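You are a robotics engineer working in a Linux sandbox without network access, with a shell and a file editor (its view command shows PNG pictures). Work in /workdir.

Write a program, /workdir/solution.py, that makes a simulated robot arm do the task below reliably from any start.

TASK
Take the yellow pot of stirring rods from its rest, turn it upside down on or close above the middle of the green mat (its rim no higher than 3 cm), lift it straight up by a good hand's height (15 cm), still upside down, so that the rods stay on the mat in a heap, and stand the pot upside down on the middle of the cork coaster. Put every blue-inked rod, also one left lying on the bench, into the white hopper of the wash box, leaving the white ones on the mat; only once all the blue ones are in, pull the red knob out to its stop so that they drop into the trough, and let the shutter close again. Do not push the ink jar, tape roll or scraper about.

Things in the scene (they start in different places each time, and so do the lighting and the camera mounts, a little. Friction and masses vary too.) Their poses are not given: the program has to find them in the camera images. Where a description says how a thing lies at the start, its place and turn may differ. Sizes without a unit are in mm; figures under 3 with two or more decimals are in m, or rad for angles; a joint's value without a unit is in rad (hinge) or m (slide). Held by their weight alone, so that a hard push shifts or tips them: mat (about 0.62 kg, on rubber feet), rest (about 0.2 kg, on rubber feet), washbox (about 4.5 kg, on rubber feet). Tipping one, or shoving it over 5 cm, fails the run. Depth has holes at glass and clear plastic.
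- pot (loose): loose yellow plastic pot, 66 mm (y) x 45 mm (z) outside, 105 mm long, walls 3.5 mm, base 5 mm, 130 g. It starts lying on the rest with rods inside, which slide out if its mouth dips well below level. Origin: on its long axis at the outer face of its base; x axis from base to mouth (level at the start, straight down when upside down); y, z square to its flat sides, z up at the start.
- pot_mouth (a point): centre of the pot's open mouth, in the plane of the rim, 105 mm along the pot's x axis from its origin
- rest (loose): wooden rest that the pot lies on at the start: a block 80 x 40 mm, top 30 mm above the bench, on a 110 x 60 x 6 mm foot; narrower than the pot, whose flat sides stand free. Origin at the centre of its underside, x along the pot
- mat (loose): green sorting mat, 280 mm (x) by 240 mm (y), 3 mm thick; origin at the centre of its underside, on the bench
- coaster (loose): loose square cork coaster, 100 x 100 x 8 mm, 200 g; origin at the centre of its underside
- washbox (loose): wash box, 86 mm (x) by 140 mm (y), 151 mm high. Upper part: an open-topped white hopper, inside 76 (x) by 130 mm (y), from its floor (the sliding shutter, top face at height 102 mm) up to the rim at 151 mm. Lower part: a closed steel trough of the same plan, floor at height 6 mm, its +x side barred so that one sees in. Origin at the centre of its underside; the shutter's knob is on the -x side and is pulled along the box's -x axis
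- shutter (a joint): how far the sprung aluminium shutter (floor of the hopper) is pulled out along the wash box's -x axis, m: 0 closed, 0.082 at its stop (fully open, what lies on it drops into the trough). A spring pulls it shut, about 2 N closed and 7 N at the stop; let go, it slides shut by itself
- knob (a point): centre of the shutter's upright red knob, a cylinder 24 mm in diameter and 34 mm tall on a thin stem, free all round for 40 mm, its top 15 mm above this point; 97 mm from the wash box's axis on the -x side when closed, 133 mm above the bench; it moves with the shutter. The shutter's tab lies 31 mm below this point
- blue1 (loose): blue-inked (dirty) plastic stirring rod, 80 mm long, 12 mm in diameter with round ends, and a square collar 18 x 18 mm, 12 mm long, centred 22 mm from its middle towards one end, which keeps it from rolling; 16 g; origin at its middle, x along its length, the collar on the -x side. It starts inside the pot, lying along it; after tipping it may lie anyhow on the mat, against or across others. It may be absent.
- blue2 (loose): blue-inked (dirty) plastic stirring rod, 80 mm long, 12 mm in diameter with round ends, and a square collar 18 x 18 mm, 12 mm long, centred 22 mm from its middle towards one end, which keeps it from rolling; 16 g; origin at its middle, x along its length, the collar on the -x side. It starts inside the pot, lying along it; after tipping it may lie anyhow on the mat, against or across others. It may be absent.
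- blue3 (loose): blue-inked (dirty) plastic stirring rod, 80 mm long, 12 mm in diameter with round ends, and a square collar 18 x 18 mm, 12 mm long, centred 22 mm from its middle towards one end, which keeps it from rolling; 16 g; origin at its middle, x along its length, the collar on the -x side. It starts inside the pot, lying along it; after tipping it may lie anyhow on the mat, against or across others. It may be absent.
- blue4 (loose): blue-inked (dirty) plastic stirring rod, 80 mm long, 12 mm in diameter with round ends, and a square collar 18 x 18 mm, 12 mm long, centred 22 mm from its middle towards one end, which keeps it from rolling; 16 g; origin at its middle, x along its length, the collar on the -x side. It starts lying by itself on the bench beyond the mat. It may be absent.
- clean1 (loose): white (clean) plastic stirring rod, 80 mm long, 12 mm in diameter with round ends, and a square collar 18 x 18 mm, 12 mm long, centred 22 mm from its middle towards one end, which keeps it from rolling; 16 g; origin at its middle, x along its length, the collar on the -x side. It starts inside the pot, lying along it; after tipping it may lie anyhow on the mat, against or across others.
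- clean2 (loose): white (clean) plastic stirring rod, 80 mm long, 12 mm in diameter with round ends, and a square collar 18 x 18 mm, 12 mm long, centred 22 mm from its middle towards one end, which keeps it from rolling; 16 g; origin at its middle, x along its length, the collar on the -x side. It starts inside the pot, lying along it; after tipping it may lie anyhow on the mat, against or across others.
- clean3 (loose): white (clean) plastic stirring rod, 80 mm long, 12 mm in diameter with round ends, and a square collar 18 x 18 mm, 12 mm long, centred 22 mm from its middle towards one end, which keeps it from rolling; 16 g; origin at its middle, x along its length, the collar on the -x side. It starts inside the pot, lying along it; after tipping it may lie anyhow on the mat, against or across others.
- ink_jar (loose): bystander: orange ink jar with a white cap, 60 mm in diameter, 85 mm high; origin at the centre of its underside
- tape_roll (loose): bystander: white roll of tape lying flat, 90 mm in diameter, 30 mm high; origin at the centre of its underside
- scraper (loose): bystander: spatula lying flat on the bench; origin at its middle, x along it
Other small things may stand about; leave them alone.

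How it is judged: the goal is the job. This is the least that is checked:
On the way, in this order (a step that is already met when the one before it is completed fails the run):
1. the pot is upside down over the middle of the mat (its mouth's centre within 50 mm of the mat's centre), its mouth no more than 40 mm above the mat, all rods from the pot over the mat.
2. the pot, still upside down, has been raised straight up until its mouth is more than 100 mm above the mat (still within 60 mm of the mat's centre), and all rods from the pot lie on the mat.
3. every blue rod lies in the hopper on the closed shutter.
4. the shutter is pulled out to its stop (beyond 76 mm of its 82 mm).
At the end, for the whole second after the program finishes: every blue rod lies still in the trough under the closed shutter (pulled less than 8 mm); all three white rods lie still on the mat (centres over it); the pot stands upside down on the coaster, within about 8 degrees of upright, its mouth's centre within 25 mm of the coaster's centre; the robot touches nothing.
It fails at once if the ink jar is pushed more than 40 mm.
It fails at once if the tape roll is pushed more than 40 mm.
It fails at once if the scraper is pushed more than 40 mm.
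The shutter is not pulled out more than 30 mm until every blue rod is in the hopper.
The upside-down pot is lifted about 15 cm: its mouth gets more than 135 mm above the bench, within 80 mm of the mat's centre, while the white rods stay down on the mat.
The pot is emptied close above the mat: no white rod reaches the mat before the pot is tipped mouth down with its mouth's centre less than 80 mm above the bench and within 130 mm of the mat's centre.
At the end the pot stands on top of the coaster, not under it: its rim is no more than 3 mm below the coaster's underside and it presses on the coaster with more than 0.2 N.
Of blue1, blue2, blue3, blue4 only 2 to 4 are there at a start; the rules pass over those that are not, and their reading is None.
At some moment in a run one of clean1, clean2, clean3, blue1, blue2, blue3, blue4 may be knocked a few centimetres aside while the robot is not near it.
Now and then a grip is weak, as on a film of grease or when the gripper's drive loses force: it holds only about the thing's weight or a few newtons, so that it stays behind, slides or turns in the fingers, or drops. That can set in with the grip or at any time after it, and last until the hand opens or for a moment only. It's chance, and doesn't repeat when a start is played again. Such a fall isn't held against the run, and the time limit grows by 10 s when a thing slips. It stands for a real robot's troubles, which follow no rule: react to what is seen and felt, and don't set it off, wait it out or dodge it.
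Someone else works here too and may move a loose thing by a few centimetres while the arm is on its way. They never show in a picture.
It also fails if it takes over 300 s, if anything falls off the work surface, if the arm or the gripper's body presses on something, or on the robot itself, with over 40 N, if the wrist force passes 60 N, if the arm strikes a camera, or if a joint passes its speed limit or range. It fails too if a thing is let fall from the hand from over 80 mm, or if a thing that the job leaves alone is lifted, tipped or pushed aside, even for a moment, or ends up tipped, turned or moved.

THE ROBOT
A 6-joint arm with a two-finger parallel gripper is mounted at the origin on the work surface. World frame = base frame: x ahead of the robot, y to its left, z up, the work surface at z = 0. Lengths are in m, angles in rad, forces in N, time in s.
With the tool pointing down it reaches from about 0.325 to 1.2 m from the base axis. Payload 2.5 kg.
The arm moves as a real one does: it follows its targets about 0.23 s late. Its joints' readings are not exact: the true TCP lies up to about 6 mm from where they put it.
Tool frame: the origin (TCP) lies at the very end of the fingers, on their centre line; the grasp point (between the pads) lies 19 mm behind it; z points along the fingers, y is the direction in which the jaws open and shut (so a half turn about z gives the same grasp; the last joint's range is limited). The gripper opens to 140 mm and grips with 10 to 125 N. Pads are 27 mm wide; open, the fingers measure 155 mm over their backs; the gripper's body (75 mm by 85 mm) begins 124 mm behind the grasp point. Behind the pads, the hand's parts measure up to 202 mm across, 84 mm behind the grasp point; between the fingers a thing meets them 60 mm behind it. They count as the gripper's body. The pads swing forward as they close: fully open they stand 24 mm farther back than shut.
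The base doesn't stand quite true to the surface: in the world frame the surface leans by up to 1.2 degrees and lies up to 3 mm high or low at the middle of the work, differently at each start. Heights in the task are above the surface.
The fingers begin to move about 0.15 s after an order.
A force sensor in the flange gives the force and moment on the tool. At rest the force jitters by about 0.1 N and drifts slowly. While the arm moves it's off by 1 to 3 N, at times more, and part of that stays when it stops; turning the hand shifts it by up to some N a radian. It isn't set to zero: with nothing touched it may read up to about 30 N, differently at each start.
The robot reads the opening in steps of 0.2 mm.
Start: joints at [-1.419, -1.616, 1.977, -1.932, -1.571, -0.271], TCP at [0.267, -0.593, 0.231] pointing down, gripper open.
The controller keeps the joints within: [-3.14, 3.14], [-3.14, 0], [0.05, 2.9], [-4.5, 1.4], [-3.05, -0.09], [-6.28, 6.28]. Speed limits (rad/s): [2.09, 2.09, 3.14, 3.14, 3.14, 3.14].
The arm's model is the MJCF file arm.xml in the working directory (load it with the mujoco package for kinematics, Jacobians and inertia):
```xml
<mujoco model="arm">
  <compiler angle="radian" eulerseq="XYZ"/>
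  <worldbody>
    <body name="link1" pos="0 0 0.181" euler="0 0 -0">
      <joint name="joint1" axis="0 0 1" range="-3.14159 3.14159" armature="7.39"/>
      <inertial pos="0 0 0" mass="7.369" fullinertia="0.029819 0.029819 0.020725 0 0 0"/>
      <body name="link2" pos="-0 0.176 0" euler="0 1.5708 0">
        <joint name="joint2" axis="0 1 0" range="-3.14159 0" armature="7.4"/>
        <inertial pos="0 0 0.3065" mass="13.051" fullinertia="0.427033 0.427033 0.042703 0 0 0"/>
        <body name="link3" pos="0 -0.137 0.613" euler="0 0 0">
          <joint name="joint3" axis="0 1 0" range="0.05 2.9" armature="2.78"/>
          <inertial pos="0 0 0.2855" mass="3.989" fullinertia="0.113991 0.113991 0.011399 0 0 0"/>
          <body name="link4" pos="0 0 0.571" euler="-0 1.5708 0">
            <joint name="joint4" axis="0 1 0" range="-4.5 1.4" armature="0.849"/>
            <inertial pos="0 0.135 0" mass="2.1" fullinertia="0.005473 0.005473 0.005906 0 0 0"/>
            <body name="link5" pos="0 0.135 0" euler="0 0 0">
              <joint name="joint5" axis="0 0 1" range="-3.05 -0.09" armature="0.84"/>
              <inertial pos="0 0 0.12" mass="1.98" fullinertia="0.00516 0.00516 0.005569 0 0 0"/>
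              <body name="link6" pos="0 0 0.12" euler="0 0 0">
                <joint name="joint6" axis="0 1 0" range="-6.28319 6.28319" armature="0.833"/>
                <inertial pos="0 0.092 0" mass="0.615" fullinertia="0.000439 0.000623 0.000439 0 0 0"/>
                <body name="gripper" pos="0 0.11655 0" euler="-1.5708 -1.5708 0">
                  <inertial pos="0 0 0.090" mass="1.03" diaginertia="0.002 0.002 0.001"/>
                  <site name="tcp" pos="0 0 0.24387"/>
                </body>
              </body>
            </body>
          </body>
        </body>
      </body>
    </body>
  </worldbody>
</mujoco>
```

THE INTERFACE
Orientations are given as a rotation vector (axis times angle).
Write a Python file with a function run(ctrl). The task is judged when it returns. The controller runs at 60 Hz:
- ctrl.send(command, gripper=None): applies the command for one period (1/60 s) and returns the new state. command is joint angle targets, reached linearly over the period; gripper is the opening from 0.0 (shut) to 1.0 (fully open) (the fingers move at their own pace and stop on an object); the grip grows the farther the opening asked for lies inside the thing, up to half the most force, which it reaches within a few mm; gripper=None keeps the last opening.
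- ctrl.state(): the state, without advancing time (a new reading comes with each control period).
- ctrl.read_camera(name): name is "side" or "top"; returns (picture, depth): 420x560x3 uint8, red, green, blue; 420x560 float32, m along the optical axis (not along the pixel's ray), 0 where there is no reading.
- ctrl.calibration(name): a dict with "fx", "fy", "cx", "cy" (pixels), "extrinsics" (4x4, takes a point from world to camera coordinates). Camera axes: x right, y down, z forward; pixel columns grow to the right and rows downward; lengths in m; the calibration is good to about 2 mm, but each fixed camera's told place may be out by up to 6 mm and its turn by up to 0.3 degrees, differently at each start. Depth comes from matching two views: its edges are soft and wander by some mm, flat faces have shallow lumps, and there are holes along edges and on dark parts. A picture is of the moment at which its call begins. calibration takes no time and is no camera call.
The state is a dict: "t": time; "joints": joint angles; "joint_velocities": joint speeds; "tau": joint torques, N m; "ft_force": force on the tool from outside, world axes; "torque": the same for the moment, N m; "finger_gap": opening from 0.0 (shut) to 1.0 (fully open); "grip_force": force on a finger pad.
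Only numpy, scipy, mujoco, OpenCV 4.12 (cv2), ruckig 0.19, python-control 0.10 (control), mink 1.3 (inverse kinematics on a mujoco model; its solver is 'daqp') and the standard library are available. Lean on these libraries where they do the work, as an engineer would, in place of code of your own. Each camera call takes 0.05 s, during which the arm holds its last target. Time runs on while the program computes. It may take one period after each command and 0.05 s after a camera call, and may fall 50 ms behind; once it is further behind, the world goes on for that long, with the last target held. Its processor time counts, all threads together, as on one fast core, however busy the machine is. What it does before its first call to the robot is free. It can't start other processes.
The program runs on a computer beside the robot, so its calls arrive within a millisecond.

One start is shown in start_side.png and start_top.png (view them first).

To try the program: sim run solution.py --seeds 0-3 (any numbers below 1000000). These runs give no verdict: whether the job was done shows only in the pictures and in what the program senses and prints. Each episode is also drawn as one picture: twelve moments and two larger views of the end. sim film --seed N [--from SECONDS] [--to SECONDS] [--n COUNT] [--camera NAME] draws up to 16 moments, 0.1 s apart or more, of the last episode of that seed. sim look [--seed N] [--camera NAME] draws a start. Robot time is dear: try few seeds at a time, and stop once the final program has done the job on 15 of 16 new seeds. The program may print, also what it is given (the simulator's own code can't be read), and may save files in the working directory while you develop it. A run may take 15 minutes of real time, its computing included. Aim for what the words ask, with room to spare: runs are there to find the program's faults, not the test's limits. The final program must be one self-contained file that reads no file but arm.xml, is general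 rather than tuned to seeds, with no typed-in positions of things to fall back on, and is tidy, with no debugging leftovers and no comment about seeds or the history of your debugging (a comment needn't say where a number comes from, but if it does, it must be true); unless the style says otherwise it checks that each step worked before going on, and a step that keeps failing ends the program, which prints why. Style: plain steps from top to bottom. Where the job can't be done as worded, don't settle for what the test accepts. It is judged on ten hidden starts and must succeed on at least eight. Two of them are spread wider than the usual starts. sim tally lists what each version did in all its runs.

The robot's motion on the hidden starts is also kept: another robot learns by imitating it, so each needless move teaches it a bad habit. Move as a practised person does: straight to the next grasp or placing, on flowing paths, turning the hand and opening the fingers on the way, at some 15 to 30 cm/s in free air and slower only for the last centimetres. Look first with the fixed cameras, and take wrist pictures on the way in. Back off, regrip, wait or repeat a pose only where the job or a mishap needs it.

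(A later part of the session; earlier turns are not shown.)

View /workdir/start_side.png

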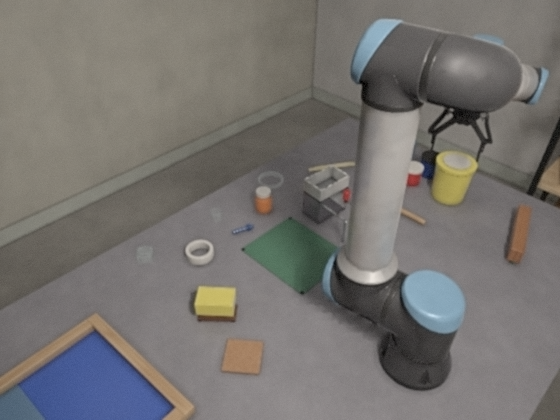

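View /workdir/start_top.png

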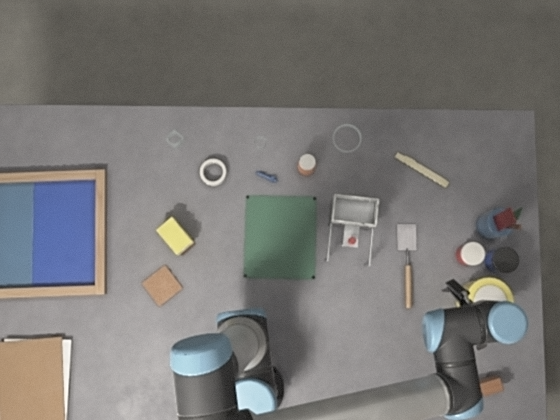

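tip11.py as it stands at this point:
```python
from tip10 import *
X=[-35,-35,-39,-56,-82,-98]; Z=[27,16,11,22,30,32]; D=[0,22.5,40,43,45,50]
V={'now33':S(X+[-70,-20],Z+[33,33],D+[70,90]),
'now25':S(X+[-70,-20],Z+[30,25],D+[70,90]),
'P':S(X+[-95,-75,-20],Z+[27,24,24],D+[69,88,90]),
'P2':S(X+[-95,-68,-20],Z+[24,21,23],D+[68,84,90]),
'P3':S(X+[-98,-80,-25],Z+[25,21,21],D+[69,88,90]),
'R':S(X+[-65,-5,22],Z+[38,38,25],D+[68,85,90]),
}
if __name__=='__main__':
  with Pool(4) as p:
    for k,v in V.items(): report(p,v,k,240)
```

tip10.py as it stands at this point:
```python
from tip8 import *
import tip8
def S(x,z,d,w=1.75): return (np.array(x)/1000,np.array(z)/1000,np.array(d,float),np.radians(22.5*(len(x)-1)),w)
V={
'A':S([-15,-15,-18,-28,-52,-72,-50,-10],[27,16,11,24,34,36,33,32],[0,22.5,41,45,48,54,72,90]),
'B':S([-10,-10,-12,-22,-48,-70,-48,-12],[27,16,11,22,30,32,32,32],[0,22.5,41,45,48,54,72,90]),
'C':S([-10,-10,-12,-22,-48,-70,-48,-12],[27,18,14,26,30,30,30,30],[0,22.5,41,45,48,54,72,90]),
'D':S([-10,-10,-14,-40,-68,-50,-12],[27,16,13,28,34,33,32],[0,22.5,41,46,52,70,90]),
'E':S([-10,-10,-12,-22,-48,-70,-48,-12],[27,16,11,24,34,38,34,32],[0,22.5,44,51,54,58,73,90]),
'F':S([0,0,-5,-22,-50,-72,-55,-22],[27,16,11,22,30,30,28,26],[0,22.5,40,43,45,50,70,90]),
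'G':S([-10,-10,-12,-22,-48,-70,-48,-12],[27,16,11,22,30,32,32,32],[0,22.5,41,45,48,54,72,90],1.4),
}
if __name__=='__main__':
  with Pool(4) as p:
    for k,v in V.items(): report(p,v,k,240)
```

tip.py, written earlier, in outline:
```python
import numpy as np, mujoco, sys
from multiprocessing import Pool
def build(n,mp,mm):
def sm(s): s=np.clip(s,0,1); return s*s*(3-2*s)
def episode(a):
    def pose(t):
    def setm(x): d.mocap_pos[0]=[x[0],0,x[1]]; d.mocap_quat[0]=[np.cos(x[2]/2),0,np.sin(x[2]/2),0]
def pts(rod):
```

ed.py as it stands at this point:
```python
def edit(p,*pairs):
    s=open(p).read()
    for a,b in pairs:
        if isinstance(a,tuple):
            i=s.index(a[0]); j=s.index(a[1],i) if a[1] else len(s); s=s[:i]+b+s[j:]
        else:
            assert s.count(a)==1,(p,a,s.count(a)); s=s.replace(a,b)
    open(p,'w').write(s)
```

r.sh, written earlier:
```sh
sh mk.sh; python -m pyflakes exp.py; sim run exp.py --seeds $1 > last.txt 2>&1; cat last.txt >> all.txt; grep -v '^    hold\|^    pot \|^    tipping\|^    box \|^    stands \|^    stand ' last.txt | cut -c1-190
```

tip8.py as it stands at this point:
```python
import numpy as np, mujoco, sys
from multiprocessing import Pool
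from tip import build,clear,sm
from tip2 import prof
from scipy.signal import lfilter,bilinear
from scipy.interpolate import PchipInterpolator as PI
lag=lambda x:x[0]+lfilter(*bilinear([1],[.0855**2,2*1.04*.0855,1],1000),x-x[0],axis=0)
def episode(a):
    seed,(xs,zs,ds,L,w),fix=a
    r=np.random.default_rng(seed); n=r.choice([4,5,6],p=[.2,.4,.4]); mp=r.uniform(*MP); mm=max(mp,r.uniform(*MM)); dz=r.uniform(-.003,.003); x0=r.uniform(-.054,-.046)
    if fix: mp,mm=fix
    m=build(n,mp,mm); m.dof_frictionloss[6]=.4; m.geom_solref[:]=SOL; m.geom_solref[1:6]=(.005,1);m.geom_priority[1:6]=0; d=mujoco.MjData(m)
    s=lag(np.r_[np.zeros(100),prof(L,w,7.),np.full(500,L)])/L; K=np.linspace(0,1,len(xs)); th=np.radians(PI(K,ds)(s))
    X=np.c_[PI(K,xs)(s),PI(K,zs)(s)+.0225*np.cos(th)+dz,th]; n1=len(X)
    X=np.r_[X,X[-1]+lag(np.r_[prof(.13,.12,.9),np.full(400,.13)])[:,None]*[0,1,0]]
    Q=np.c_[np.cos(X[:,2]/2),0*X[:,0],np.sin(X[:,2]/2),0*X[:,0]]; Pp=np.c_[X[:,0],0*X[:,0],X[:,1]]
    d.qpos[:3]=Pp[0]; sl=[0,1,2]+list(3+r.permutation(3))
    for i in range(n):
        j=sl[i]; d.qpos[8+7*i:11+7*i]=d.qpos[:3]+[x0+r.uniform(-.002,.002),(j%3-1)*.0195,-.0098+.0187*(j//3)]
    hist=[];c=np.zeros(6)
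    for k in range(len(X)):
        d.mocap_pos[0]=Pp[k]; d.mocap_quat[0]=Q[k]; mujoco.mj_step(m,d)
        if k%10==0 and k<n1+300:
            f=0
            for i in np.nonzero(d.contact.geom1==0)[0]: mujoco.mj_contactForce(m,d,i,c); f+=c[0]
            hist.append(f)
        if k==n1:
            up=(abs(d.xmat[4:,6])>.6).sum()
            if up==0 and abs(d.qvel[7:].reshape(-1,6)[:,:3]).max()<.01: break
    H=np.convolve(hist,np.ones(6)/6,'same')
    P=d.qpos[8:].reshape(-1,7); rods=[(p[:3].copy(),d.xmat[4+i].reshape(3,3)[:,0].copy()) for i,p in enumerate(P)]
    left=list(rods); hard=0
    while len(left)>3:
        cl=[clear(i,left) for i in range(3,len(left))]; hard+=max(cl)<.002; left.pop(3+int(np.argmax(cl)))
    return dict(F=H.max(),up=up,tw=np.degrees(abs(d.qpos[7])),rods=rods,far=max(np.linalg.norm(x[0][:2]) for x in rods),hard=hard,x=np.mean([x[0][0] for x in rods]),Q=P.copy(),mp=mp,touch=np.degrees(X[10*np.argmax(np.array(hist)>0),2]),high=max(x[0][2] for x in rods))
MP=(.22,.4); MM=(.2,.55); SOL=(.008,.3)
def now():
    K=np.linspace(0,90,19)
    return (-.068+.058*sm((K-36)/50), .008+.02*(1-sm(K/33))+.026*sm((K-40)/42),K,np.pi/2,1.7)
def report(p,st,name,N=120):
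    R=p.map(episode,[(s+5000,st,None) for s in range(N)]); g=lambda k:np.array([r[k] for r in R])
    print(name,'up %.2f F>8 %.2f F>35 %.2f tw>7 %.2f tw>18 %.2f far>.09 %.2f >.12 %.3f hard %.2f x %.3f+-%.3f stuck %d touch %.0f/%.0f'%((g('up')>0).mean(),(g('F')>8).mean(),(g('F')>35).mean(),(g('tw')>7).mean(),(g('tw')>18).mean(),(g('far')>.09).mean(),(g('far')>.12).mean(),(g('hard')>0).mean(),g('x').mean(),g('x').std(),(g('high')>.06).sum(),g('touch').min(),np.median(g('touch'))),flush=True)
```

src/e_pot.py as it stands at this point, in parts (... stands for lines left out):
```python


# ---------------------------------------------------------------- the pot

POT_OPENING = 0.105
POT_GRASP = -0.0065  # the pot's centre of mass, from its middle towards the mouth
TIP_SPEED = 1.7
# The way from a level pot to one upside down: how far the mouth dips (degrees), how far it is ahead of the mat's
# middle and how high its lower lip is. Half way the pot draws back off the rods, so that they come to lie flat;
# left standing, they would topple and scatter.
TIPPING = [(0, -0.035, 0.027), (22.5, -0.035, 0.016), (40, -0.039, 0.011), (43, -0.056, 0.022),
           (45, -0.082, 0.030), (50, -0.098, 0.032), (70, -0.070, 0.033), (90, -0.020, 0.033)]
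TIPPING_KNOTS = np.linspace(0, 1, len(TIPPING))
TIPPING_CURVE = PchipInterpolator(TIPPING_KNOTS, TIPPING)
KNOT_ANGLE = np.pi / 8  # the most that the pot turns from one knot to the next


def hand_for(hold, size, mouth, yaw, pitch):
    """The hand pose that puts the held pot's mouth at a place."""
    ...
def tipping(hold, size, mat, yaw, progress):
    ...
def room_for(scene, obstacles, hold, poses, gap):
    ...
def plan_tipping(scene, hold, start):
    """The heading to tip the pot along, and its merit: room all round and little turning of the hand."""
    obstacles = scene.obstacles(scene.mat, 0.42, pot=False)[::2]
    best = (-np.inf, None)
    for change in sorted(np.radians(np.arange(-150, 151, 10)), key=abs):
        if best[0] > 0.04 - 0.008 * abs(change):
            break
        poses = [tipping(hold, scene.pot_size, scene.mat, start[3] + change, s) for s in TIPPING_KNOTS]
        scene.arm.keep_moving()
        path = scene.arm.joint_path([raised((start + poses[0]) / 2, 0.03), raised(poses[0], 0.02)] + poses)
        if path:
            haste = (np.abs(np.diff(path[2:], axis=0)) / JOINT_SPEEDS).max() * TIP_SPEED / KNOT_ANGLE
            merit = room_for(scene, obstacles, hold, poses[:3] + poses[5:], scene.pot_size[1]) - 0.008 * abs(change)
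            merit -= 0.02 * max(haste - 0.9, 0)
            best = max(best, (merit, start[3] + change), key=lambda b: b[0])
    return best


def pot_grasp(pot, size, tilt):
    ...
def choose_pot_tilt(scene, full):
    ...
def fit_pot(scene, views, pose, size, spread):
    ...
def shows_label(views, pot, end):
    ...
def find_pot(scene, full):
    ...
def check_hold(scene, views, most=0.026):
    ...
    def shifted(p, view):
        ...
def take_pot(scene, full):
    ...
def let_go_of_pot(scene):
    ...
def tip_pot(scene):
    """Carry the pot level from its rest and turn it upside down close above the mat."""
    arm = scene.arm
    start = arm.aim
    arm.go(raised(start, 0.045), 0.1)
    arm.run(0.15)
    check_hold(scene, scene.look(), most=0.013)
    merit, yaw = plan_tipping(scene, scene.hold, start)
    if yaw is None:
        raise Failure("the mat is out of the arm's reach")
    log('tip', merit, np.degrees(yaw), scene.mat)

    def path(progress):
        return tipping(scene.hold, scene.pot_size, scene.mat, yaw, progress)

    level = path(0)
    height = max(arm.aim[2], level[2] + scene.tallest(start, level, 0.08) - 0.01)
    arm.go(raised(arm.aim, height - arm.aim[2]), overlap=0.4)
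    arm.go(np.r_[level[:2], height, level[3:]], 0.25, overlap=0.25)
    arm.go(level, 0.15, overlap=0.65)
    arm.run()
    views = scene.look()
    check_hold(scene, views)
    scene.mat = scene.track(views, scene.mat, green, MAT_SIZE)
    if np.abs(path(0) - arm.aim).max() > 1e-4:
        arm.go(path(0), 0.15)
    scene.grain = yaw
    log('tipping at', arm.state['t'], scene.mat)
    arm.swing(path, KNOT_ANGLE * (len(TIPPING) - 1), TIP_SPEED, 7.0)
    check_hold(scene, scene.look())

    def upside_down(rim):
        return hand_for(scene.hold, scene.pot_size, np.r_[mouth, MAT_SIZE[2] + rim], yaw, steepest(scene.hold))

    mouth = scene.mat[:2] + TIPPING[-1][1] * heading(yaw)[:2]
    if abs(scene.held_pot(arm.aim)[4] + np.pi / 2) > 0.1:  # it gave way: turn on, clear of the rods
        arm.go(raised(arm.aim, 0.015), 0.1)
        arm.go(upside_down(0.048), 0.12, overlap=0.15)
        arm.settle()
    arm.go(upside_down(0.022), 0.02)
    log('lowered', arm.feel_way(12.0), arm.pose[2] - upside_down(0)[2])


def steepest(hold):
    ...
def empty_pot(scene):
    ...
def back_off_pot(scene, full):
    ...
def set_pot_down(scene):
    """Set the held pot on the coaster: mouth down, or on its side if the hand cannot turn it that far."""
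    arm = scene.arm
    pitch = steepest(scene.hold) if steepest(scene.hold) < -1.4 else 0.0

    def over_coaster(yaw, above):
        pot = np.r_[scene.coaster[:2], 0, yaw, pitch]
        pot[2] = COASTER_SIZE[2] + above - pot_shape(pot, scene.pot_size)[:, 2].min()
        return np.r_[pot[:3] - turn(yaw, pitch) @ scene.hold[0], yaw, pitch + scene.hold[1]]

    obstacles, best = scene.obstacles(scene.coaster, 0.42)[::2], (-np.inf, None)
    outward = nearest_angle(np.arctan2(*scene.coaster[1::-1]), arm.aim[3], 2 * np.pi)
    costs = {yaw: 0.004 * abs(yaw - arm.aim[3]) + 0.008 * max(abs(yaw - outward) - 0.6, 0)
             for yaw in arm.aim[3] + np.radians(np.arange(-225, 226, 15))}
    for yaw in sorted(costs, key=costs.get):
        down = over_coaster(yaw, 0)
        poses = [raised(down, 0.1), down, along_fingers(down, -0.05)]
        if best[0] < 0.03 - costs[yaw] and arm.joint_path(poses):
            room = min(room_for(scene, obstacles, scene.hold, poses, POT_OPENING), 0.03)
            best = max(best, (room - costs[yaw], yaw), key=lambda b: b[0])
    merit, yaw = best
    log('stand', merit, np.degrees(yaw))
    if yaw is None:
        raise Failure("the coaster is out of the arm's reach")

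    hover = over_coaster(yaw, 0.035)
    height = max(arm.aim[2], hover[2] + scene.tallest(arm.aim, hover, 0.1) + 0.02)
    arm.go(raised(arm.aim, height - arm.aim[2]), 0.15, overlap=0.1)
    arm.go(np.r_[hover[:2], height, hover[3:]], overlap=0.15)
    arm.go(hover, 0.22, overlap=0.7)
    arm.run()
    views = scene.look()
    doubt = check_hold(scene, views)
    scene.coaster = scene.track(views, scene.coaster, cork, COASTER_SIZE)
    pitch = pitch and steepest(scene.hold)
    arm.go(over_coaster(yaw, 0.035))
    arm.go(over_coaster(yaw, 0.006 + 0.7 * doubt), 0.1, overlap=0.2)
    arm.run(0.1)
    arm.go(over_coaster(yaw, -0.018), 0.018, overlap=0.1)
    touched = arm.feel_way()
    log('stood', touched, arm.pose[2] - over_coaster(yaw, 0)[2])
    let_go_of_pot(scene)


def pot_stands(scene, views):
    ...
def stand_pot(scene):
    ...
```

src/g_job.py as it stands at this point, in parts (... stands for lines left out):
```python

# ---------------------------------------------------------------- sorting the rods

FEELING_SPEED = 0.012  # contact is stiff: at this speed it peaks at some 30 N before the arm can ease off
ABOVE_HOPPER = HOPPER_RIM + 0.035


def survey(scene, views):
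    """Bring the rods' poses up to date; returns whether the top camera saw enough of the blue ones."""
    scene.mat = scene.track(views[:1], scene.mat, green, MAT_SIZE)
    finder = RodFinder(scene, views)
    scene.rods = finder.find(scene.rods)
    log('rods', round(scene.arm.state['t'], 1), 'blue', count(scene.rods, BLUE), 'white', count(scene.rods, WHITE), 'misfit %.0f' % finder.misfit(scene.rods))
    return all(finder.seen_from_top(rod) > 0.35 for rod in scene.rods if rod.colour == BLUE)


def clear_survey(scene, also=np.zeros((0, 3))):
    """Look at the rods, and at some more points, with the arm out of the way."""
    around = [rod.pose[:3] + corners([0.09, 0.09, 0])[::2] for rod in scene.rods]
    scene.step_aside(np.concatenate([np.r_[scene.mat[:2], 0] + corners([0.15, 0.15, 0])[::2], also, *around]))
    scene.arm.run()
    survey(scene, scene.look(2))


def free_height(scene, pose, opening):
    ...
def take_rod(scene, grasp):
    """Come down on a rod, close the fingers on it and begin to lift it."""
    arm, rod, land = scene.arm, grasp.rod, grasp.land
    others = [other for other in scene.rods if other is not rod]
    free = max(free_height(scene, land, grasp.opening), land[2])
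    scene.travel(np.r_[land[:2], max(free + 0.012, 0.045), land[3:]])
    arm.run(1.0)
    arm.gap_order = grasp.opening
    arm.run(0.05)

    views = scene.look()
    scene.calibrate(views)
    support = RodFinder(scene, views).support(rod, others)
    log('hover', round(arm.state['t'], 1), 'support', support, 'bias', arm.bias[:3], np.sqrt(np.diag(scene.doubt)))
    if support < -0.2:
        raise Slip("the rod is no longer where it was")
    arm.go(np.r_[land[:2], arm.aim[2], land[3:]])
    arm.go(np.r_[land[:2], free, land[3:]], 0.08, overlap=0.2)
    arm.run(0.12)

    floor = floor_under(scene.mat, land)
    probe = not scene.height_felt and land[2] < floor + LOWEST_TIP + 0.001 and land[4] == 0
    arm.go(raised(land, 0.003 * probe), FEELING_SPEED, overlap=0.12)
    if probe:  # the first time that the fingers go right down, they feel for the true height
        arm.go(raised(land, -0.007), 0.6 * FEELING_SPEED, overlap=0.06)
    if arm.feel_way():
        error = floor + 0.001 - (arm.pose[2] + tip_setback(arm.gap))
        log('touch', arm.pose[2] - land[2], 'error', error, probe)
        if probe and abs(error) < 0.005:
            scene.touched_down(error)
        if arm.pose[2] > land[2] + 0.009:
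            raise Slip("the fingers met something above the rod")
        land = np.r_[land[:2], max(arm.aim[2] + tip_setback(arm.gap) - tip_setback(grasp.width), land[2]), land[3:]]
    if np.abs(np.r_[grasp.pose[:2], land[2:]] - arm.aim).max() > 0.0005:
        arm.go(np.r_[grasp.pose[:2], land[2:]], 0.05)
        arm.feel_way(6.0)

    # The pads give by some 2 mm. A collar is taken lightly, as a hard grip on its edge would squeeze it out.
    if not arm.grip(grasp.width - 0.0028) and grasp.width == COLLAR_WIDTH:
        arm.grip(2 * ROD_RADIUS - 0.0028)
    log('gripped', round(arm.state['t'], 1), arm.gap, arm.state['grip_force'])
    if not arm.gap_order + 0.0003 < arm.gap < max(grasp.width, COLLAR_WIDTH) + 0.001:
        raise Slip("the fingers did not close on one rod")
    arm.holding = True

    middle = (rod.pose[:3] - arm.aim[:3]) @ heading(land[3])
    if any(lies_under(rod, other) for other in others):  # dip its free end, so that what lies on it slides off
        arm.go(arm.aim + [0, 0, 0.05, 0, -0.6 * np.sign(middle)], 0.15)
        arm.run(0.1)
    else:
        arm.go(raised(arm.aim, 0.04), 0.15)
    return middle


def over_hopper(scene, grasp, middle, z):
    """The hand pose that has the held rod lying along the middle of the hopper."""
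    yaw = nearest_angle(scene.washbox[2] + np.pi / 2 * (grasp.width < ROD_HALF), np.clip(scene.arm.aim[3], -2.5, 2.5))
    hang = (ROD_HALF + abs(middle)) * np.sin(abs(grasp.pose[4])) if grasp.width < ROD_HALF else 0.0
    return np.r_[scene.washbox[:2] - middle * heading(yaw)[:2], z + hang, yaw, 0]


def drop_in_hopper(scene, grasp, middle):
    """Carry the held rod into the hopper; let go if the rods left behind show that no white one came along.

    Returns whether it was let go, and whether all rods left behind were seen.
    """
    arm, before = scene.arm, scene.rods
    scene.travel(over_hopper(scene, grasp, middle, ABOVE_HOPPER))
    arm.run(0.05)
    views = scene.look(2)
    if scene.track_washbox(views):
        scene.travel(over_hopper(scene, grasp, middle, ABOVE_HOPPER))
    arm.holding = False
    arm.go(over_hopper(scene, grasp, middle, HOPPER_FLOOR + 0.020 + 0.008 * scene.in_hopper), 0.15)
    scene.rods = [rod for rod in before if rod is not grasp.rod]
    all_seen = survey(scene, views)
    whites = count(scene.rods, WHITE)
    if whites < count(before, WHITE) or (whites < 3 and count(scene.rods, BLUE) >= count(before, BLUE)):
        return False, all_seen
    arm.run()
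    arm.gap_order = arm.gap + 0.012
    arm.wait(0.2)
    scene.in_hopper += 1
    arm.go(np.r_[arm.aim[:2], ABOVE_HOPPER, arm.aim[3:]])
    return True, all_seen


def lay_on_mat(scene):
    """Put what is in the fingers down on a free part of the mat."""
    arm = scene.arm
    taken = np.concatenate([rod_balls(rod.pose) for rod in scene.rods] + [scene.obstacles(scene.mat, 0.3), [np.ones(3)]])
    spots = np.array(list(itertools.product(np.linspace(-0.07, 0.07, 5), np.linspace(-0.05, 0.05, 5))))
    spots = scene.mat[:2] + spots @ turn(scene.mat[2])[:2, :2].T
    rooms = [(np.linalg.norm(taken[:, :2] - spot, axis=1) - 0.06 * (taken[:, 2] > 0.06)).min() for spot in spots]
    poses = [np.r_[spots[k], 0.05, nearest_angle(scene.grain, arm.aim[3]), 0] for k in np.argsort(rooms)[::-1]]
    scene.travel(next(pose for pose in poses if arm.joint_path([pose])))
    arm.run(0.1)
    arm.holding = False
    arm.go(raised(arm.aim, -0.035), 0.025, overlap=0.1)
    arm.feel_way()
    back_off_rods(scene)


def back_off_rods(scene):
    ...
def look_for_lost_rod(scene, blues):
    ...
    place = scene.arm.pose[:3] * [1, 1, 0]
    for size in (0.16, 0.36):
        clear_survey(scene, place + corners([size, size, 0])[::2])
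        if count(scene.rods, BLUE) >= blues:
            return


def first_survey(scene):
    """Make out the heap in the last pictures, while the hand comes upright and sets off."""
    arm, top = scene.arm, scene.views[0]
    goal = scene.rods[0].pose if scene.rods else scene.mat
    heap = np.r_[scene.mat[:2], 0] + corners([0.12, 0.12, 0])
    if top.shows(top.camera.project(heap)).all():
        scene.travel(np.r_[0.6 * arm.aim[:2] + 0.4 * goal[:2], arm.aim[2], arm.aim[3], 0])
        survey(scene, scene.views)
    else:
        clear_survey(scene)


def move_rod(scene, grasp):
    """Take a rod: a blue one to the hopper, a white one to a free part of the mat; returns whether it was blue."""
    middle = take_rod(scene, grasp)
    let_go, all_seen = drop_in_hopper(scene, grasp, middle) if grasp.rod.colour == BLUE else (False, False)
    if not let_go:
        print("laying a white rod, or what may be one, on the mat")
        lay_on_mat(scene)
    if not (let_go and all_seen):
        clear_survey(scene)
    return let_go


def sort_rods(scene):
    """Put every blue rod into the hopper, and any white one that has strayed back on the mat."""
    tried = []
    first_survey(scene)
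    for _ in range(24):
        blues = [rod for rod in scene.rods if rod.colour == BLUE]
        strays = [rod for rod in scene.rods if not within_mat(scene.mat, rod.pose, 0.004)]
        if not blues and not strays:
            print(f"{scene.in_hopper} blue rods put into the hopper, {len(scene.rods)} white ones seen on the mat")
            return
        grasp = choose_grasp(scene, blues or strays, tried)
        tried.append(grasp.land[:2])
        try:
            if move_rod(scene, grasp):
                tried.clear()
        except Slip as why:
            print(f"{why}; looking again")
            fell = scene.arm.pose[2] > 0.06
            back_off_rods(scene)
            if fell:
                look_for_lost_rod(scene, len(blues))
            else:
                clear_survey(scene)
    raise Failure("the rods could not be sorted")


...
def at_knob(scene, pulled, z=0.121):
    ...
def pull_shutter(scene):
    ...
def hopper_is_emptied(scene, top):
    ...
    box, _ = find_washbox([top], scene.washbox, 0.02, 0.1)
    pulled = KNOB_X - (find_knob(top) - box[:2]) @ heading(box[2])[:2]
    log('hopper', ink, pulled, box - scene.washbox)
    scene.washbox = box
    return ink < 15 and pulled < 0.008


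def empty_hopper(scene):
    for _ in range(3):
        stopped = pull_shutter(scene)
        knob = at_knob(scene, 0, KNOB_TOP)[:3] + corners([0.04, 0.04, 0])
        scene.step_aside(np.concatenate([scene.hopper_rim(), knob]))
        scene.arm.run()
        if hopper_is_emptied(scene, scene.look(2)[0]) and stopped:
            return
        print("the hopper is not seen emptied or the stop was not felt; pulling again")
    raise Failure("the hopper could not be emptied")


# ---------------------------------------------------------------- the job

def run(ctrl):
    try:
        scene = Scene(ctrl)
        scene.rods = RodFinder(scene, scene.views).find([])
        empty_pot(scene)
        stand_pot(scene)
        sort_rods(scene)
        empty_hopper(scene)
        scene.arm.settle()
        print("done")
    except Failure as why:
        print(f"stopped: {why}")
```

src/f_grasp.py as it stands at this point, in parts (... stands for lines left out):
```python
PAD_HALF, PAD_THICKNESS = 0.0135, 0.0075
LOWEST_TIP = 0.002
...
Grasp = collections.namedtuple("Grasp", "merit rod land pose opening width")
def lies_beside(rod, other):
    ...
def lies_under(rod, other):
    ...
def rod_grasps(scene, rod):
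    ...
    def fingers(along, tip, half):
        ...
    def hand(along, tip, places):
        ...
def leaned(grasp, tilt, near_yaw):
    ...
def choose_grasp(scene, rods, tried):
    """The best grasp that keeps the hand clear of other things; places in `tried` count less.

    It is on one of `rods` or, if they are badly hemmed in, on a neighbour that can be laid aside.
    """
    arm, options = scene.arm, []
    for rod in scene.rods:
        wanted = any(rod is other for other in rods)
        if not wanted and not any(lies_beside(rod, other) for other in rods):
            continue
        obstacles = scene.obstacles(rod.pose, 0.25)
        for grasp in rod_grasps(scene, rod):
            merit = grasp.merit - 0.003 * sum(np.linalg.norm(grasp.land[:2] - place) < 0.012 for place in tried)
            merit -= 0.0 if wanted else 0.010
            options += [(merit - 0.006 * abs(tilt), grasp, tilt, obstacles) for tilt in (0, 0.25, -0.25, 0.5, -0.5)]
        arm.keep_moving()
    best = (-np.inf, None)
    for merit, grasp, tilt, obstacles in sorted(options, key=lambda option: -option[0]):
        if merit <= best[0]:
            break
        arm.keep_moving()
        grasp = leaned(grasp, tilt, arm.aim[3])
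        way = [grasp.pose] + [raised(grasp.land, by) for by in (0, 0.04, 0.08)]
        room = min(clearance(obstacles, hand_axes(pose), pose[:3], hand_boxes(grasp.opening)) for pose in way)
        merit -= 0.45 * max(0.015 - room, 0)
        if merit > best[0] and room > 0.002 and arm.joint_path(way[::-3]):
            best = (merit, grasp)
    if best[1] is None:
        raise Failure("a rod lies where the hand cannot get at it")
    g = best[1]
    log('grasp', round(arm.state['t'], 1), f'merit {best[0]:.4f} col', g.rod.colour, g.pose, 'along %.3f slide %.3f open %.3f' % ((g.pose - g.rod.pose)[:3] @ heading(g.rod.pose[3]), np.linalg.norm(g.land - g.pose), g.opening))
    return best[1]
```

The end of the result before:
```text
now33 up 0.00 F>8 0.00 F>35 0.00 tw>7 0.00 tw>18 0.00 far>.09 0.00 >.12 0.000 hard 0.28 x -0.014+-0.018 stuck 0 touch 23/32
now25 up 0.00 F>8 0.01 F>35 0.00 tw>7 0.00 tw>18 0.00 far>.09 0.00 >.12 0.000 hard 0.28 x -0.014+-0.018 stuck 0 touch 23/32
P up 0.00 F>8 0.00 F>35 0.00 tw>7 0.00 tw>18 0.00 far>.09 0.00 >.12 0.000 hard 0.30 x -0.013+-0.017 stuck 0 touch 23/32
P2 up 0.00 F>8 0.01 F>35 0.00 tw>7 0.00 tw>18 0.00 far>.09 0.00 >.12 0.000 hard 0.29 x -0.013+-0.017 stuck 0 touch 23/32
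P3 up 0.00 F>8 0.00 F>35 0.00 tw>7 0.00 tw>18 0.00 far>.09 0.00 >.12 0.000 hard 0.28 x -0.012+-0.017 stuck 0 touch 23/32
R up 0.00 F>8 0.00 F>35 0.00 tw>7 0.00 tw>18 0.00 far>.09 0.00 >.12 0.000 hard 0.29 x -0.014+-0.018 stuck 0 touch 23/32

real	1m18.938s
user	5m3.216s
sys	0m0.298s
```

```bash
cd /workdir; sed -i 's/m.geom_priority\[1:6\]=0;/m.geom_priority[0:6]=1; m.geom_friction[6:,0]=r.uniform(.4,.9);/; s/SOL=(.008,.3)/SOL=(.005,.8)/; s/MP=(.22,.4); MM=(.2,.55)/MP=(.2,.36); MM=(.2,.45)/' tip8.py; sed -i "s/g('hard')>0).mean(),/&/; s/print(name,'up/print(name,'top %.3f'%np.median([max((x[0]-.022*x[1])[2] for x in r['rods']) for r in R]),'up/" tip8.py; time python tip11.py
```

```text
now33 top 0.018 up 0.00 F>8 0.00 F>35 0.00 tw>7 0.00 tw>18 0.00 far>.09 0.00 >.12 0.000 hard 0.33 x -0.015+-0.015 stuck 0 touch 33/37
now25 top 0.015 up 0.00 F>8 0.06 F>35 0.02 tw>7 0.01 tw>18 0.00 far>.09 0.00 >.12 0.000 hard 0.37 x -0.013+-0.014 stuck 0 touch 33/37
P top 0.010 up 0.00 F>8 0.03 F>35 0.03 tw>7 0.02 tw>18 0.00 far>.09 0.00 >.12 0.000 hard 0.38 x -0.008+-0.013 stuck 0 touch 33/37
P2 top 0.009 up 0.00 F>8 0.04 F>35 0.03 tw>7 0.02 tw>18 0.00 far>.09 0.00 >.12 0.000 hard 0.37 x -0.007+-0.013 stuck 0 touch 33/37
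P3 top 0.009 up 0.00 F>8 0.03 F>35 0.00 tw>7 0.02 tw>18 0.00 far>.09 0.00 >.12 0.000 hard 0.38 x -0.007+-0.014 stuck 0 touch 33/37
R top 0.018 up 0.00 F>8 0.09 F>35 0.04 tw>7 0.05 tw>18 0.00 far>.09 0.00 >.12 0.000 hard 0.34 x -0.015+-0.015 stuck 0 touch 33/37

real	0m52.897s
user	3m20.245s
sys	0m0.240s
```

```bash
cd /workdir; cat > tip11.py <<'E'
from tip10 import *
from tip import pts
X=np.array([-35,-35,-39,-56,-82,-98]); Z=[27,16,11,22,30,32]; D=[0,22.5,40,43,45,50]
V={'now33':S([*X,-70,-20],Z+[33,33],D+[70,90]),
'R2':S([*X-8,-85,-28,20],Z+[35,35,32],D+[62,78,90]),
'R3':S([*X,-78,-24,20],Z+[35,35,32],D+[62,78,90]),
'R4':S([*X-8,-85,-28,20],Z+[32,32,30],D+[62,78,90]),
}
def under(r,x):
    h=0
    for rod in r['rods']:
        P,R=pts(rod); d=np.maximum(abs(P[:,0]-x)-.0225,abs(P[:,1])-.033); k=(d<.004)&(d>-.0075); h=max(h,(P[:,2]+R)[k].max(initial=0))
    return h
if __name__=='__main__':
  with Pool(4) as p:
    for k,v in V.items():
        report(p,v,k,200); R=p.map(episode,[(s,v,(.27,.3)) for s in range(60)]); print('   rim can go to',np.percentile([under(r,v[0][-1]) for r in R],[50,75,90,100]).round(3),'x',np.mean([r['x'] for r in R]).round(3),'F',np.max([r['F'] for r in R]).round())
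E
time python tip11.py
```

```text
now33 top 0.018 up 0.00 F>8 0.00 F>35 0.00 tw>7 0.00 tw>18 0.00 far>.09 0.01 >.12 0.000 hard 0.34 x -0.015+-0.015 stuck 0 touch 33/37
   rim can go to [0.029 0.031 0.032 0.034] x -0.014 F 5.0
R2 top 0.018 up 0.00 F>8 0.00 F>35 0.00 tw>7 0.00 tw>18 0.00 far>.09 0.00 >.12 0.000 hard 0.39 x -0.022+-0.016 stuck 0 touch 33/37
   rim can go to [0.021 0.029 0.03  0.033] x -0.019 F 13.0
R3 top 0.018 up 0.00 F>8 0.00 F>35 0.00 tw>7 0.00 tw>18 0.00 far>.09 0.01 >.12 0.000 hard 0.36 x -0.014+-0.016 stuck 0 touch 33/37
   rim can go to [0.021 0.028 0.031 0.033] x -0.012 F 9.0
R4 top 0.015 up 0.00 F>8 0.01 F>35 0.00 tw>7 0.00 tw>18 0.00 far>.09 0.00 >.12 0.000 hard 0.39 x -0.020+-0.015 stuck 0 touch 33/37
   rim can go to [0.019 0.028 0.029 0.033] x -0.017 F 13.0

real	0m39.450s
user	2m26.228s
sys	0m0.244s
```

```bash
cd /workdir; python - <<'E'
from ed import edit
edit('src/e_pot.py',
(("# The way from a level pot","TIPPING_KNOTS ="),'''# The way from a level pot to one upside down: how far the mouth dips (degrees), how far it is ahead of the mat's
# middle and how high its lower lip is. Half way the pot draws back off the rods, so that they come to lie flat;
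# left standing, they would topple and scatter. It ends past their collars, where the heap is low.
TIPPING = [(0, -0.045, 0.027), (22.5, -0.045, 0.016), (40, -0.049, 0.011), (43, -0.066, 0.022), (45, -0.092, 0.030),
           (50, -0.108, 0.032), (62, -0.086, 0.034), (78, -0.028, 0.034), (90, 0.020, 0.032)]
'''),
("poses[:3] + poses[5:]","poses[:3] + poses[5:]"),
("    log('lowered', arm.feel_way(12.0), arm.pose[2] - upside_down(0)[2])\n","    arm.feel_way(12.0)\n    log('lowered', arm.pose[2] - upside_down(0)[2])\n"),
("    touched = arm.feel_way()\n    log('stood', touched, ","    arm.feel_way()\n    log('stood', "),
("    merit, yaw = best\n    log('stand', merit, np.degrees(yaw))\n","    yaw = best[1]\n    log('stand', best)\n"),
("    merit, yaw = plan_tipping(scene, scene.hold, start)\n","    _, yaw = plan_tipping(scene, scene.hold, start)\n"),
("log('tip', merit, np","log('tip', _, np"),
)
edit('src/f_grasp.py',("    g = best[1]\n    log('grasp',","    log('grasp', (g := best[1]) and '',"))
edit('src/g_job.py',
(("def survey(","def clear_survey"),'''def survey(scene, views):
    """Bring the rods' poses up to date; returns the finder, which can be asked more about these views."""
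    scene.mat = scene.track(views[:1], scene.mat, green, MAT_SIZE)
    finder = RodFinder(scene, views)
    scene.rods = finder.find(scene.rods)
    log('rods', round(scene.arm.state['t'], 1), 'blue', count(scene.rods, BLUE), 'white', count(scene.rods, WHITE), 'misfit %.0f' % finder.misfit(scene.rods))
    return finder


'''),
(("def drop_in_hopper","def lay_on_mat"),'''def may_hold_white(finder, before, after, taken):
    """Whether the rods left behind suggest that a white rod came along with the one taken, or in its place."""
    if count(after, WHITE) == 3:
        return False
    suspects = [rod for rod in before if rod.colour == WHITE and lies_beside(rod, taken)]
    white_gone = any(finder.support(rod, after) < -0.2 for rod in suspects
                     if not any(o.colour == WHITE and np.linalg.norm((o.pose - rod.pose)[:2]) < 0.012 for o in after))
    return (white_gone and count(after, WHITE) < count(before, WHITE)
            or bool(suspects) and count(after, BLUE) >= count(before, BLUE))


def drop_in_hopper(scene, grasp, middle):
    """Carry the held rod into the hopper and let go, unless it may be a white one; returns whether it was let go."""
    arm, before = scene.arm, scene.rods
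    scene.travel(over_hopper(scene, grasp, middle, ABOVE_HOPPER))
    arm.run(0.05)
    views = scene.look(2)
    if scene.track_washbox(views):
        scene.travel(over_hopper(scene, grasp, middle, ABOVE_HOPPER))
        arm.run()
    arm.holding = False
    arm.go(over_hopper(scene, grasp, middle, HOPPER_FLOOR + 0.020 + 0.008 * scene.in_hopper), 0.15)
    scene.rods = [rod for rod in before if rod is not grasp.rod]
    finder = survey(scene, views)
    if may_hold_white(finder, before, scene.rods, grasp.rod):
        return False
    arm.run()
    arm.gap_order = arm.gap + 0.012
    arm.wait(0.2)
    scene.in_hopper += 1
    arm.go(np.r_[arm.aim[:2], ABOVE_HOPPER, arm.aim[3:]])
    if any(rod.colour == BLUE and finder.seen_from_top(rod) < 0.35 for rod in scene.rods):
        clear_survey(scene)
    return True


'''),
(("def move_rod(","def sort_rods"),''),
('''            if move_rod(scene, grasp):
                tried.clear()
''','''            middle = take_rod(scene, grasp)
            if grasp.rod.colour == BLUE and drop_in_hopper(scene, grasp, middle):
                tried.clear()
            else:
                print("laying a white rod, or what may be one, on a free part of the mat")
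                lay_on_mat(scene)
                clear_survey(scene)
'''),
('''        empty_hopper(scene)
        scene.arm.settle()
''','''        empty_hopper(scene)
        check_end(scene)
'''),
("def run(ctrl):",'''def check_end(scene):
    """Put right what others may have disturbed meanwhile, going by the last pictures."""
    survey(scene, scene.views)
    scene.coaster = scene.track(scene.views, scene.coaster, cork, COASTER_SIZE)
    if not pot_stands(scene, scene.views):
        print("the pot no longer stands on the coaster; taking it again")
        find_pot(scene, full=False)
        stand_pot(scene)
    if count(scene.rods, BLUE):
        raise Failure("a blue rod lies outside the wash box")
    if not all(within_mat(scene.mat, rod.pose) for rod in scene.rods):
        sort_rods(scene)
    scene.arm.settle()


def run(ctrl):'''),
("    tried = []\n    first_survey(scene)\n","    tried = []\n"),
("        sort_rods(scene)\n        empty_hopper","        first_survey(scene)\n        sort_rods(scene)\n        empty_hopper"),
)
E
cat > build.sh <<'E'
cat src/[a-g]_*.py | grep -v '^ *log(\|^log = print' > solution.py; python -m pyflakes solution.py
E
sh build.sh; sed -i "s/name='x8'/name='x9'/" src/rec.py; sed -i "s/x8_/x9_/" fp.py sv.py t18.py; sh r.sh 8,9,10,11
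```

```text
seed 8: ran (95.86 s, 0.17 s of it while the program computed)
  peaks (forces smoothed over 0.04 s; joint_speed as a share of its limit): {'wrist_N': 17.1, 'joint_speed': 0.67}; upsets: ['mat was moved 16 mm at 7.8 s', 'blue2 knocked at 17.2 s']
  printed:
    key 22971
    tip 0.04 29.013088411420522 [ 0.5884 -0.0475  0.0838]
    lowered 0.022648497926465304
    stood 0.0011514623778583755
    rods 19.1 blue 2 white 3 misfit 183
    grasp  19.1 merit 0.0014 col 1 [ 0.5589 -0.0262  0.0148  0.4975  0.    ] along -0.032 slide 0.000 open 0.026
    hover 20.3 support 0.86400765 bias [-0.0041 -0.0043  0.    ] [0.0012 0.001  0.0016]
    gripped 22.8 0.015979999999999998 20.127427325496683
    rods 25.2 blue 1 white 3 misfit 254
    grasp  25.8 merit 0.0001 col 1 [ 0.6336 -0.0183  0.0051  0.5602  0.    ] along 0.032 slide 0.044 open 0.020
    hover 28.1 support 0.7334191 bias [-0.0038 -0.0041  0.    ] [0.0013 0.0012 0.0016]
    touch 0.0015321626386658634 error -0.0030151081566993946 True
    gripped 31.5 0.009212 0.029822738142684102
    the fingers did not close on one rod; looking again
    rods 34.0 blue 1 white 3 misfit 238
    grasp  34.1 merit 0.0001 col 1 [ 0.6033 -0.0392  0.0048  0.6963  0.    ] along 0.032 slide 0.044 open 0.020
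    hover 35.5 support 0.66284263 bias [-0.0024 -0.0046 -0.0027] [0.0012 0.0011 0.0006]
    gripped 38.3 0.009212 0.015985253266990185
    the fingers did not close on one rod; looking again
    rods 40.9 blue 1 white 3 misfit 244
    grasp  40.9 merit 0.0001 col 1 [ 0.5772 -0.0676  0.0048  0.6881  0.    ] along 0.032 slide 0.044 open 0.020
    hover 42.4 support 0.77179736 bias [-0.0025 -0.0047 -0.0027] [0.0012 0.0012 0.0006]
    gripped 45.2 0.009212 0.020395880401338218
    the fingers did not close on one rod; looking again
    rods 47.6 blue 1 white 3 misfit 255
    grasp  47.6 merit 0.0002 col 1 [ 0.5505 -0.0921  0.0048  0.7933  0.    ] along 0.032 slide 0.040 open 0.020
    hover 48.9 support 0.9651589 bias [-0.0025 -0.0044 -0.0028] [0.0012 0.0012 0.0007]
    gripped 52.5 0.009212 0.0015237970364978537
    the fingers did not close on one rod; looking again
    rods 54.9 blue 1 white 3 misfit 251
    grasp  54.9 merit 0.0018 col 1 [ 0.4758 -0.1737  0.016   0.8131  0.    ] along -0.040 slide 0.000 open 0.030
    hover 56.4 support 0.916565 bias [-0.0025 -0.005  -0.0027] [0.0012 0.0013 0.0008]
    gripped 58.4 0.009212 0.0
    the fingers did not close on one rod; looking again
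    rods 60.8 blue 1 white 3 misfit 266
    grasp  60.9 merit 0.0001 col 1 [ 0.5267 -0.1209  0.0048  0.7448  0.    ] along 0.032 slide 0.044 open 0.020
    hover 62.3 support 1.1563712 bias [-0.0023 -0.005  -0.0026] [0.0012 0.0013 0.0008]
    gripped 65.1 0.009963999999999999 21.61950055975467
    rods 67.4 blue 0 white 2 misfit 250
    laying a white rod, or what may be one, on a free part of the mat
    rods 73.1 blue 1 white 3 misfit 178
    grasp  73.1 merit 0.0060 col 1 [ 0.6504 -0.0922  0.0048  0.6376  0.    ] along 0.004 slide 0.000 open 0.030
    hover 74.3 support 1.2981048 bias [-0.0019 -0.0046 -0.0026] [0.0013 0.0013 0.0009]
    gripped 75.8 0.010151999999999998 23.425118029117584
    rods 78.0 blue 0 white 3 misfit 219
    grasp  78.5 merit 0.0060 col 0 [ 0.5111 -0.1706  0.0018  1.2837  0.    ] along 0.004 slide 0.000 open 0.030
    hover 80.5 support 0.14588656 bias [-0.0018 -0.0051 -0.0025] [0.0012 0.0013 0.0009]
    gripped 82.0 0.010151999999999998 24.004501791332586
    laying a white rod, or what may be one, on a free part of the mat
    rods 87.2 blue 0 white 3 misfit 232
    2 blue rods put into the hopper, 3 white ones seen on the mat
    knob 90.2 0.022747999999999997 19.778261482715607 [1.7338 1.2637 4.1974] [-0.001  -0.0053 -0.0024  0.      0.    ]
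    pulled True 0.07782090774095857 0.022747999999999997 19.712722599506378
    hopper 0 -0.0012026180944300913 [-0.001  0.     0.   ]
    rods 94.5 blue 0 white 3 misfit 209
    done
seed 9: ran (62.9 s, 0.18 s of it while the program computed)
  peaks (forces smoothed over 0.04 s; joint_speed as a share of its limit): {'wrist_N': 18.24, 'joint_speed': 0.62}; upsets: ['mat was moved 22 mm at 14.9 s', 'blue4 knocked at 43.9 s']
  printed:
    key 26899
    the pot is sliding out of the fingers; taking the pot again
    tip 0.03450656523815257 16.199733062858204 [ 0.5692 -0.0582  0.0817]
    lowered 0.022691531474660354
    stood -0.0031542377217671017
    rods 27.6 blue 4 white 3 misfit 108
    grasp  27.6 merit 0.0060 col 1 [ 0.6618  0.141   0.0018 -1.0289  0.    ] along 0.004 slide 0.000 open 0.030
    hover 29.3 support 0.97962964 bias [-0.0026  0.0074 -0.004 ] [0.0024 0.002  0.0032]
    touch -0.0009388126127609659 error -0.000888424677717878 True
    gripped 32.1 0.010151999999999998 23.2137331366539
    rods 35.4 blue 3 white 3 misfit 124
    grasp  35.6 merit 0.0052 col 1 [ 0.6137 -0.1169  0.0048 -3.2173  0.    ] along 0.032 slide 0.000 open 0.029
    hover 37.9 support 0.9484558 bias [-0.0013  0.0082 -0.0049] [0.0012 0.0012 0.0006]
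    gripped 39.4 0.009963999999999999 21.89995827153325
    rods 42.2 blue 2 white 3 misfit 94
    grasp  42.5 merit 0.0037 col 1 [ 0.6139 -0.0701  0.0048 -2.9951  0.    ] along 0.036 slide 0.000 open 0.026
    hover 44.4 support 0.941024 bias [-0.001   0.0092 -0.005 ] [0.0013 0.0012 0.0007]
    gripped 45.9 0.009963999999999999 19.986331667751074
    rods 48.3 blue 1 white 3 misfit 71
    grasp  48.7 merit 0.0037 col 1 [ 0.6058 -0.0344  0.0048 -2.8753  0.    ] along 0.036 slide 0.000 open 0.027
    hover 50.4 support 1.1965369 bias [-0.0005  0.01   -0.0051] [0.0013 0.0013 0.0007]
    gripped 51.9 0.009963999999999999 19.89541243761778
    rods 53.9 blue 0 white 3 misfit 48
    4 blue rods put into the hopper, 3 white ones seen on the mat
    knob 57.1 0.022747999999999997 20.02320885658264 [2.8872 1.0914 3.0805] [ 0.0011  0.0112 -0.0052  0.      0.    ]
    pulled True 0.08016681582712308 0.022747999999999997 20.028556287288666
    hopper 0 0.0008837021644377135 [-0.001   0.0005 -0.0075]
    rods 61.6 blue 0 white 3 misfit 42
    done
seed 10: ran (62.73 s, 0.17 s of it while the program computed)
  peaks (forces smoothed over 0.04 s; joint_speed as a share of its limit): {'wrist_N': 21.19, 'joint_speed': 0.85}; upsets: ['clean3 knocked at 17.9 s']
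  printed:
    key 24230
    tip 0.038603736598404534 51.13222036647691 [0.4217 0.0281 3.0335]
    lowered 0.026537361781196617
    stood -0.0034986417012236176
    rods 18.8 blue 3 white 3 misfit 154
    grasp  18.9 merit 0.0053 col 1 [0.4953 0.0222 0.0048 0.5461 0.    ] along 0.028 slide 0.000 open 0.028
    hover 20.1 support 1.0999867 bias [-0.0047  0.006  -0.0057] [0.0014 0.0013 0.0019]
    touch -0.0002787864418890675 error -0.0014173680170781761 True
    gripped 23.3 0.009963999999999999 21.642106494109612
    rods 25.9 blue 2 white 3 misfit 96
    grasp  26.3 merit 0.0012 col 1 [0.4109 0.0497 0.0169 0.6451 0.    ] along -0.024 slide 0.000 open 0.025
    hover 28.5 support 0.92492896 bias [-0.0044  0.0065 -0.0072] [0.0012 0.0013 0.0006]
    gripped 31.1 0.016356 31.56232501976774
    rods 33.8 blue 1 white 2 misfit 65
    laying a white rod, or what may be one, on a free part of the mat
    rods 40.1 blue 2 white 3 misfit 93
    grasp  40.1 merit 0.0042 col 1 [0.4664 0.0658 0.0048 0.8507 0.    ] along 0.036 slide 0.000 open 0.029
    hover 41.4 support 0.92563397 bias [-0.0041  0.0064 -0.0071] [0.0013 0.0014 0.0007]
    gripped 42.9 0.009963999999999999 19.439387060701847
    rods 45.5 blue 1 white 3 misfit 63
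    grasp  45.9 merit 0.0026 col 1 [0.3518 0.0793 0.0198 0.8921 0.    ] along -0.032 slide 0.000 open 0.028
    hover 48.3 support 1.0891353 bias [-0.0037  0.0065 -0.0071] [0.0012 0.0014 0.0007]
    gripped 50.8 0.016168 27.560477256774902
    rods 53.5 blue 0 white 3 misfit 42
    3 blue rods put into the hopper, 3 white ones seen on the mat
    knob 56.9 0.022747999999999997 20.22268921136856 [1.4058 1.6527 3.6608] [-0.0024  0.0073 -0.0072  0.      0.    ]
    pulled True 0.08093274234525188 0.022747999999999997 20.248478651046753
    hopper 0 -0.000835633612044015 [-0.001   0.     -0.0175]
    rods 61.4 blue 0 white 3 misfit 44
    done
seed 11: ran (57.31 s, 0.16 s of it while the program computed)
  peaks (forces smoothed over 0.04 s; joint_speed as a share of its limit): {'wrist_N': 17.09, 'joint_speed': 0.69}; upsets: ['blue2 knocked at 25.6 s']
  printed:
    key 5909
    the pot is sliding out of the fingers; taking the pot again
    tip 0.035811209795213614 42.38316608112657 [ 0.5703 -0.0614  3.0016]
    lowered 0.022853281148190248
    stood 0.003177451118727012
    rods 26.9 blue 3 white 3 misfit 131
    grasp  26.9 merit 0.0060 col 1 [ 0.6538 -0.0053  0.0048 -0.5876  0.    ] along 0.004 slide 0.000 open 0.030
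    hover 28.5 support 1.1152688 bias [-0.0052  0.0027  0.0019] [0.0012 0.0009 0.0017]
    touch 0.0023999168482880693 error -0.004227154138766913 True
    gripped 30.8 0.010151999999999998 23.437361419200897
    rods 33.6 blue 2 white 3 misfit 108
    grasp  34.1 merit 0.0054 col 1 [ 0.6373 -0.0654  0.0048 -3.2842  0.    ] along 0.024 slide 0.000 open 0.029
    hover 36.3 support 0.98524594 bias [-0.004   0.0026 -0.002 ] [0.0012 0.001  0.0006]
    gripped 37.7 0.010151999999999998 23.29901425517164
    rods 40.2 blue 1 white 3 misfit 63
    grasp  40.7 merit 0.0024 col 1 [ 0.544  -0.0181  0.0048 -2.6532  0.    ] along 0.004 slide 0.000 open 0.024
    hover 42.8 support 1.2849046 bias [-0.0029  0.0022 -0.0019] [0.0012 0.0011 0.0006]
    gripped 45.6 0.010151999999999998 23.247685432434082
    rods 48.0 blue 0 white 3 misfit 41
    3 blue rods put into the hopper, 3 white ones seen on the mat
    knob 51.3 0.022747999999999997 19.711513817310333 [3.1455 1.3248 2.7137] [-0.0029  0.0022 -0.0019  0.      0.    ]
    pulled True 0.08226374946468103 0.022747999999999997 19.752423763275146
    hopper 0 -0.0039629452126652 [-0.002   0.0005  0.0075]
    rods 56.0 blue 0 white 3 misfit 52
    done
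seed 8 drawn, picture: /workdir/pics/film_46_8.png
seed 9 drawn, picture: /workdir/pics/film_46_9.png
seed 10 drawn, picture: /workdir/pics/film_46_10.png
seed 11 drawn, picture: /workdir/pics/film_46_11.png
4 run
```

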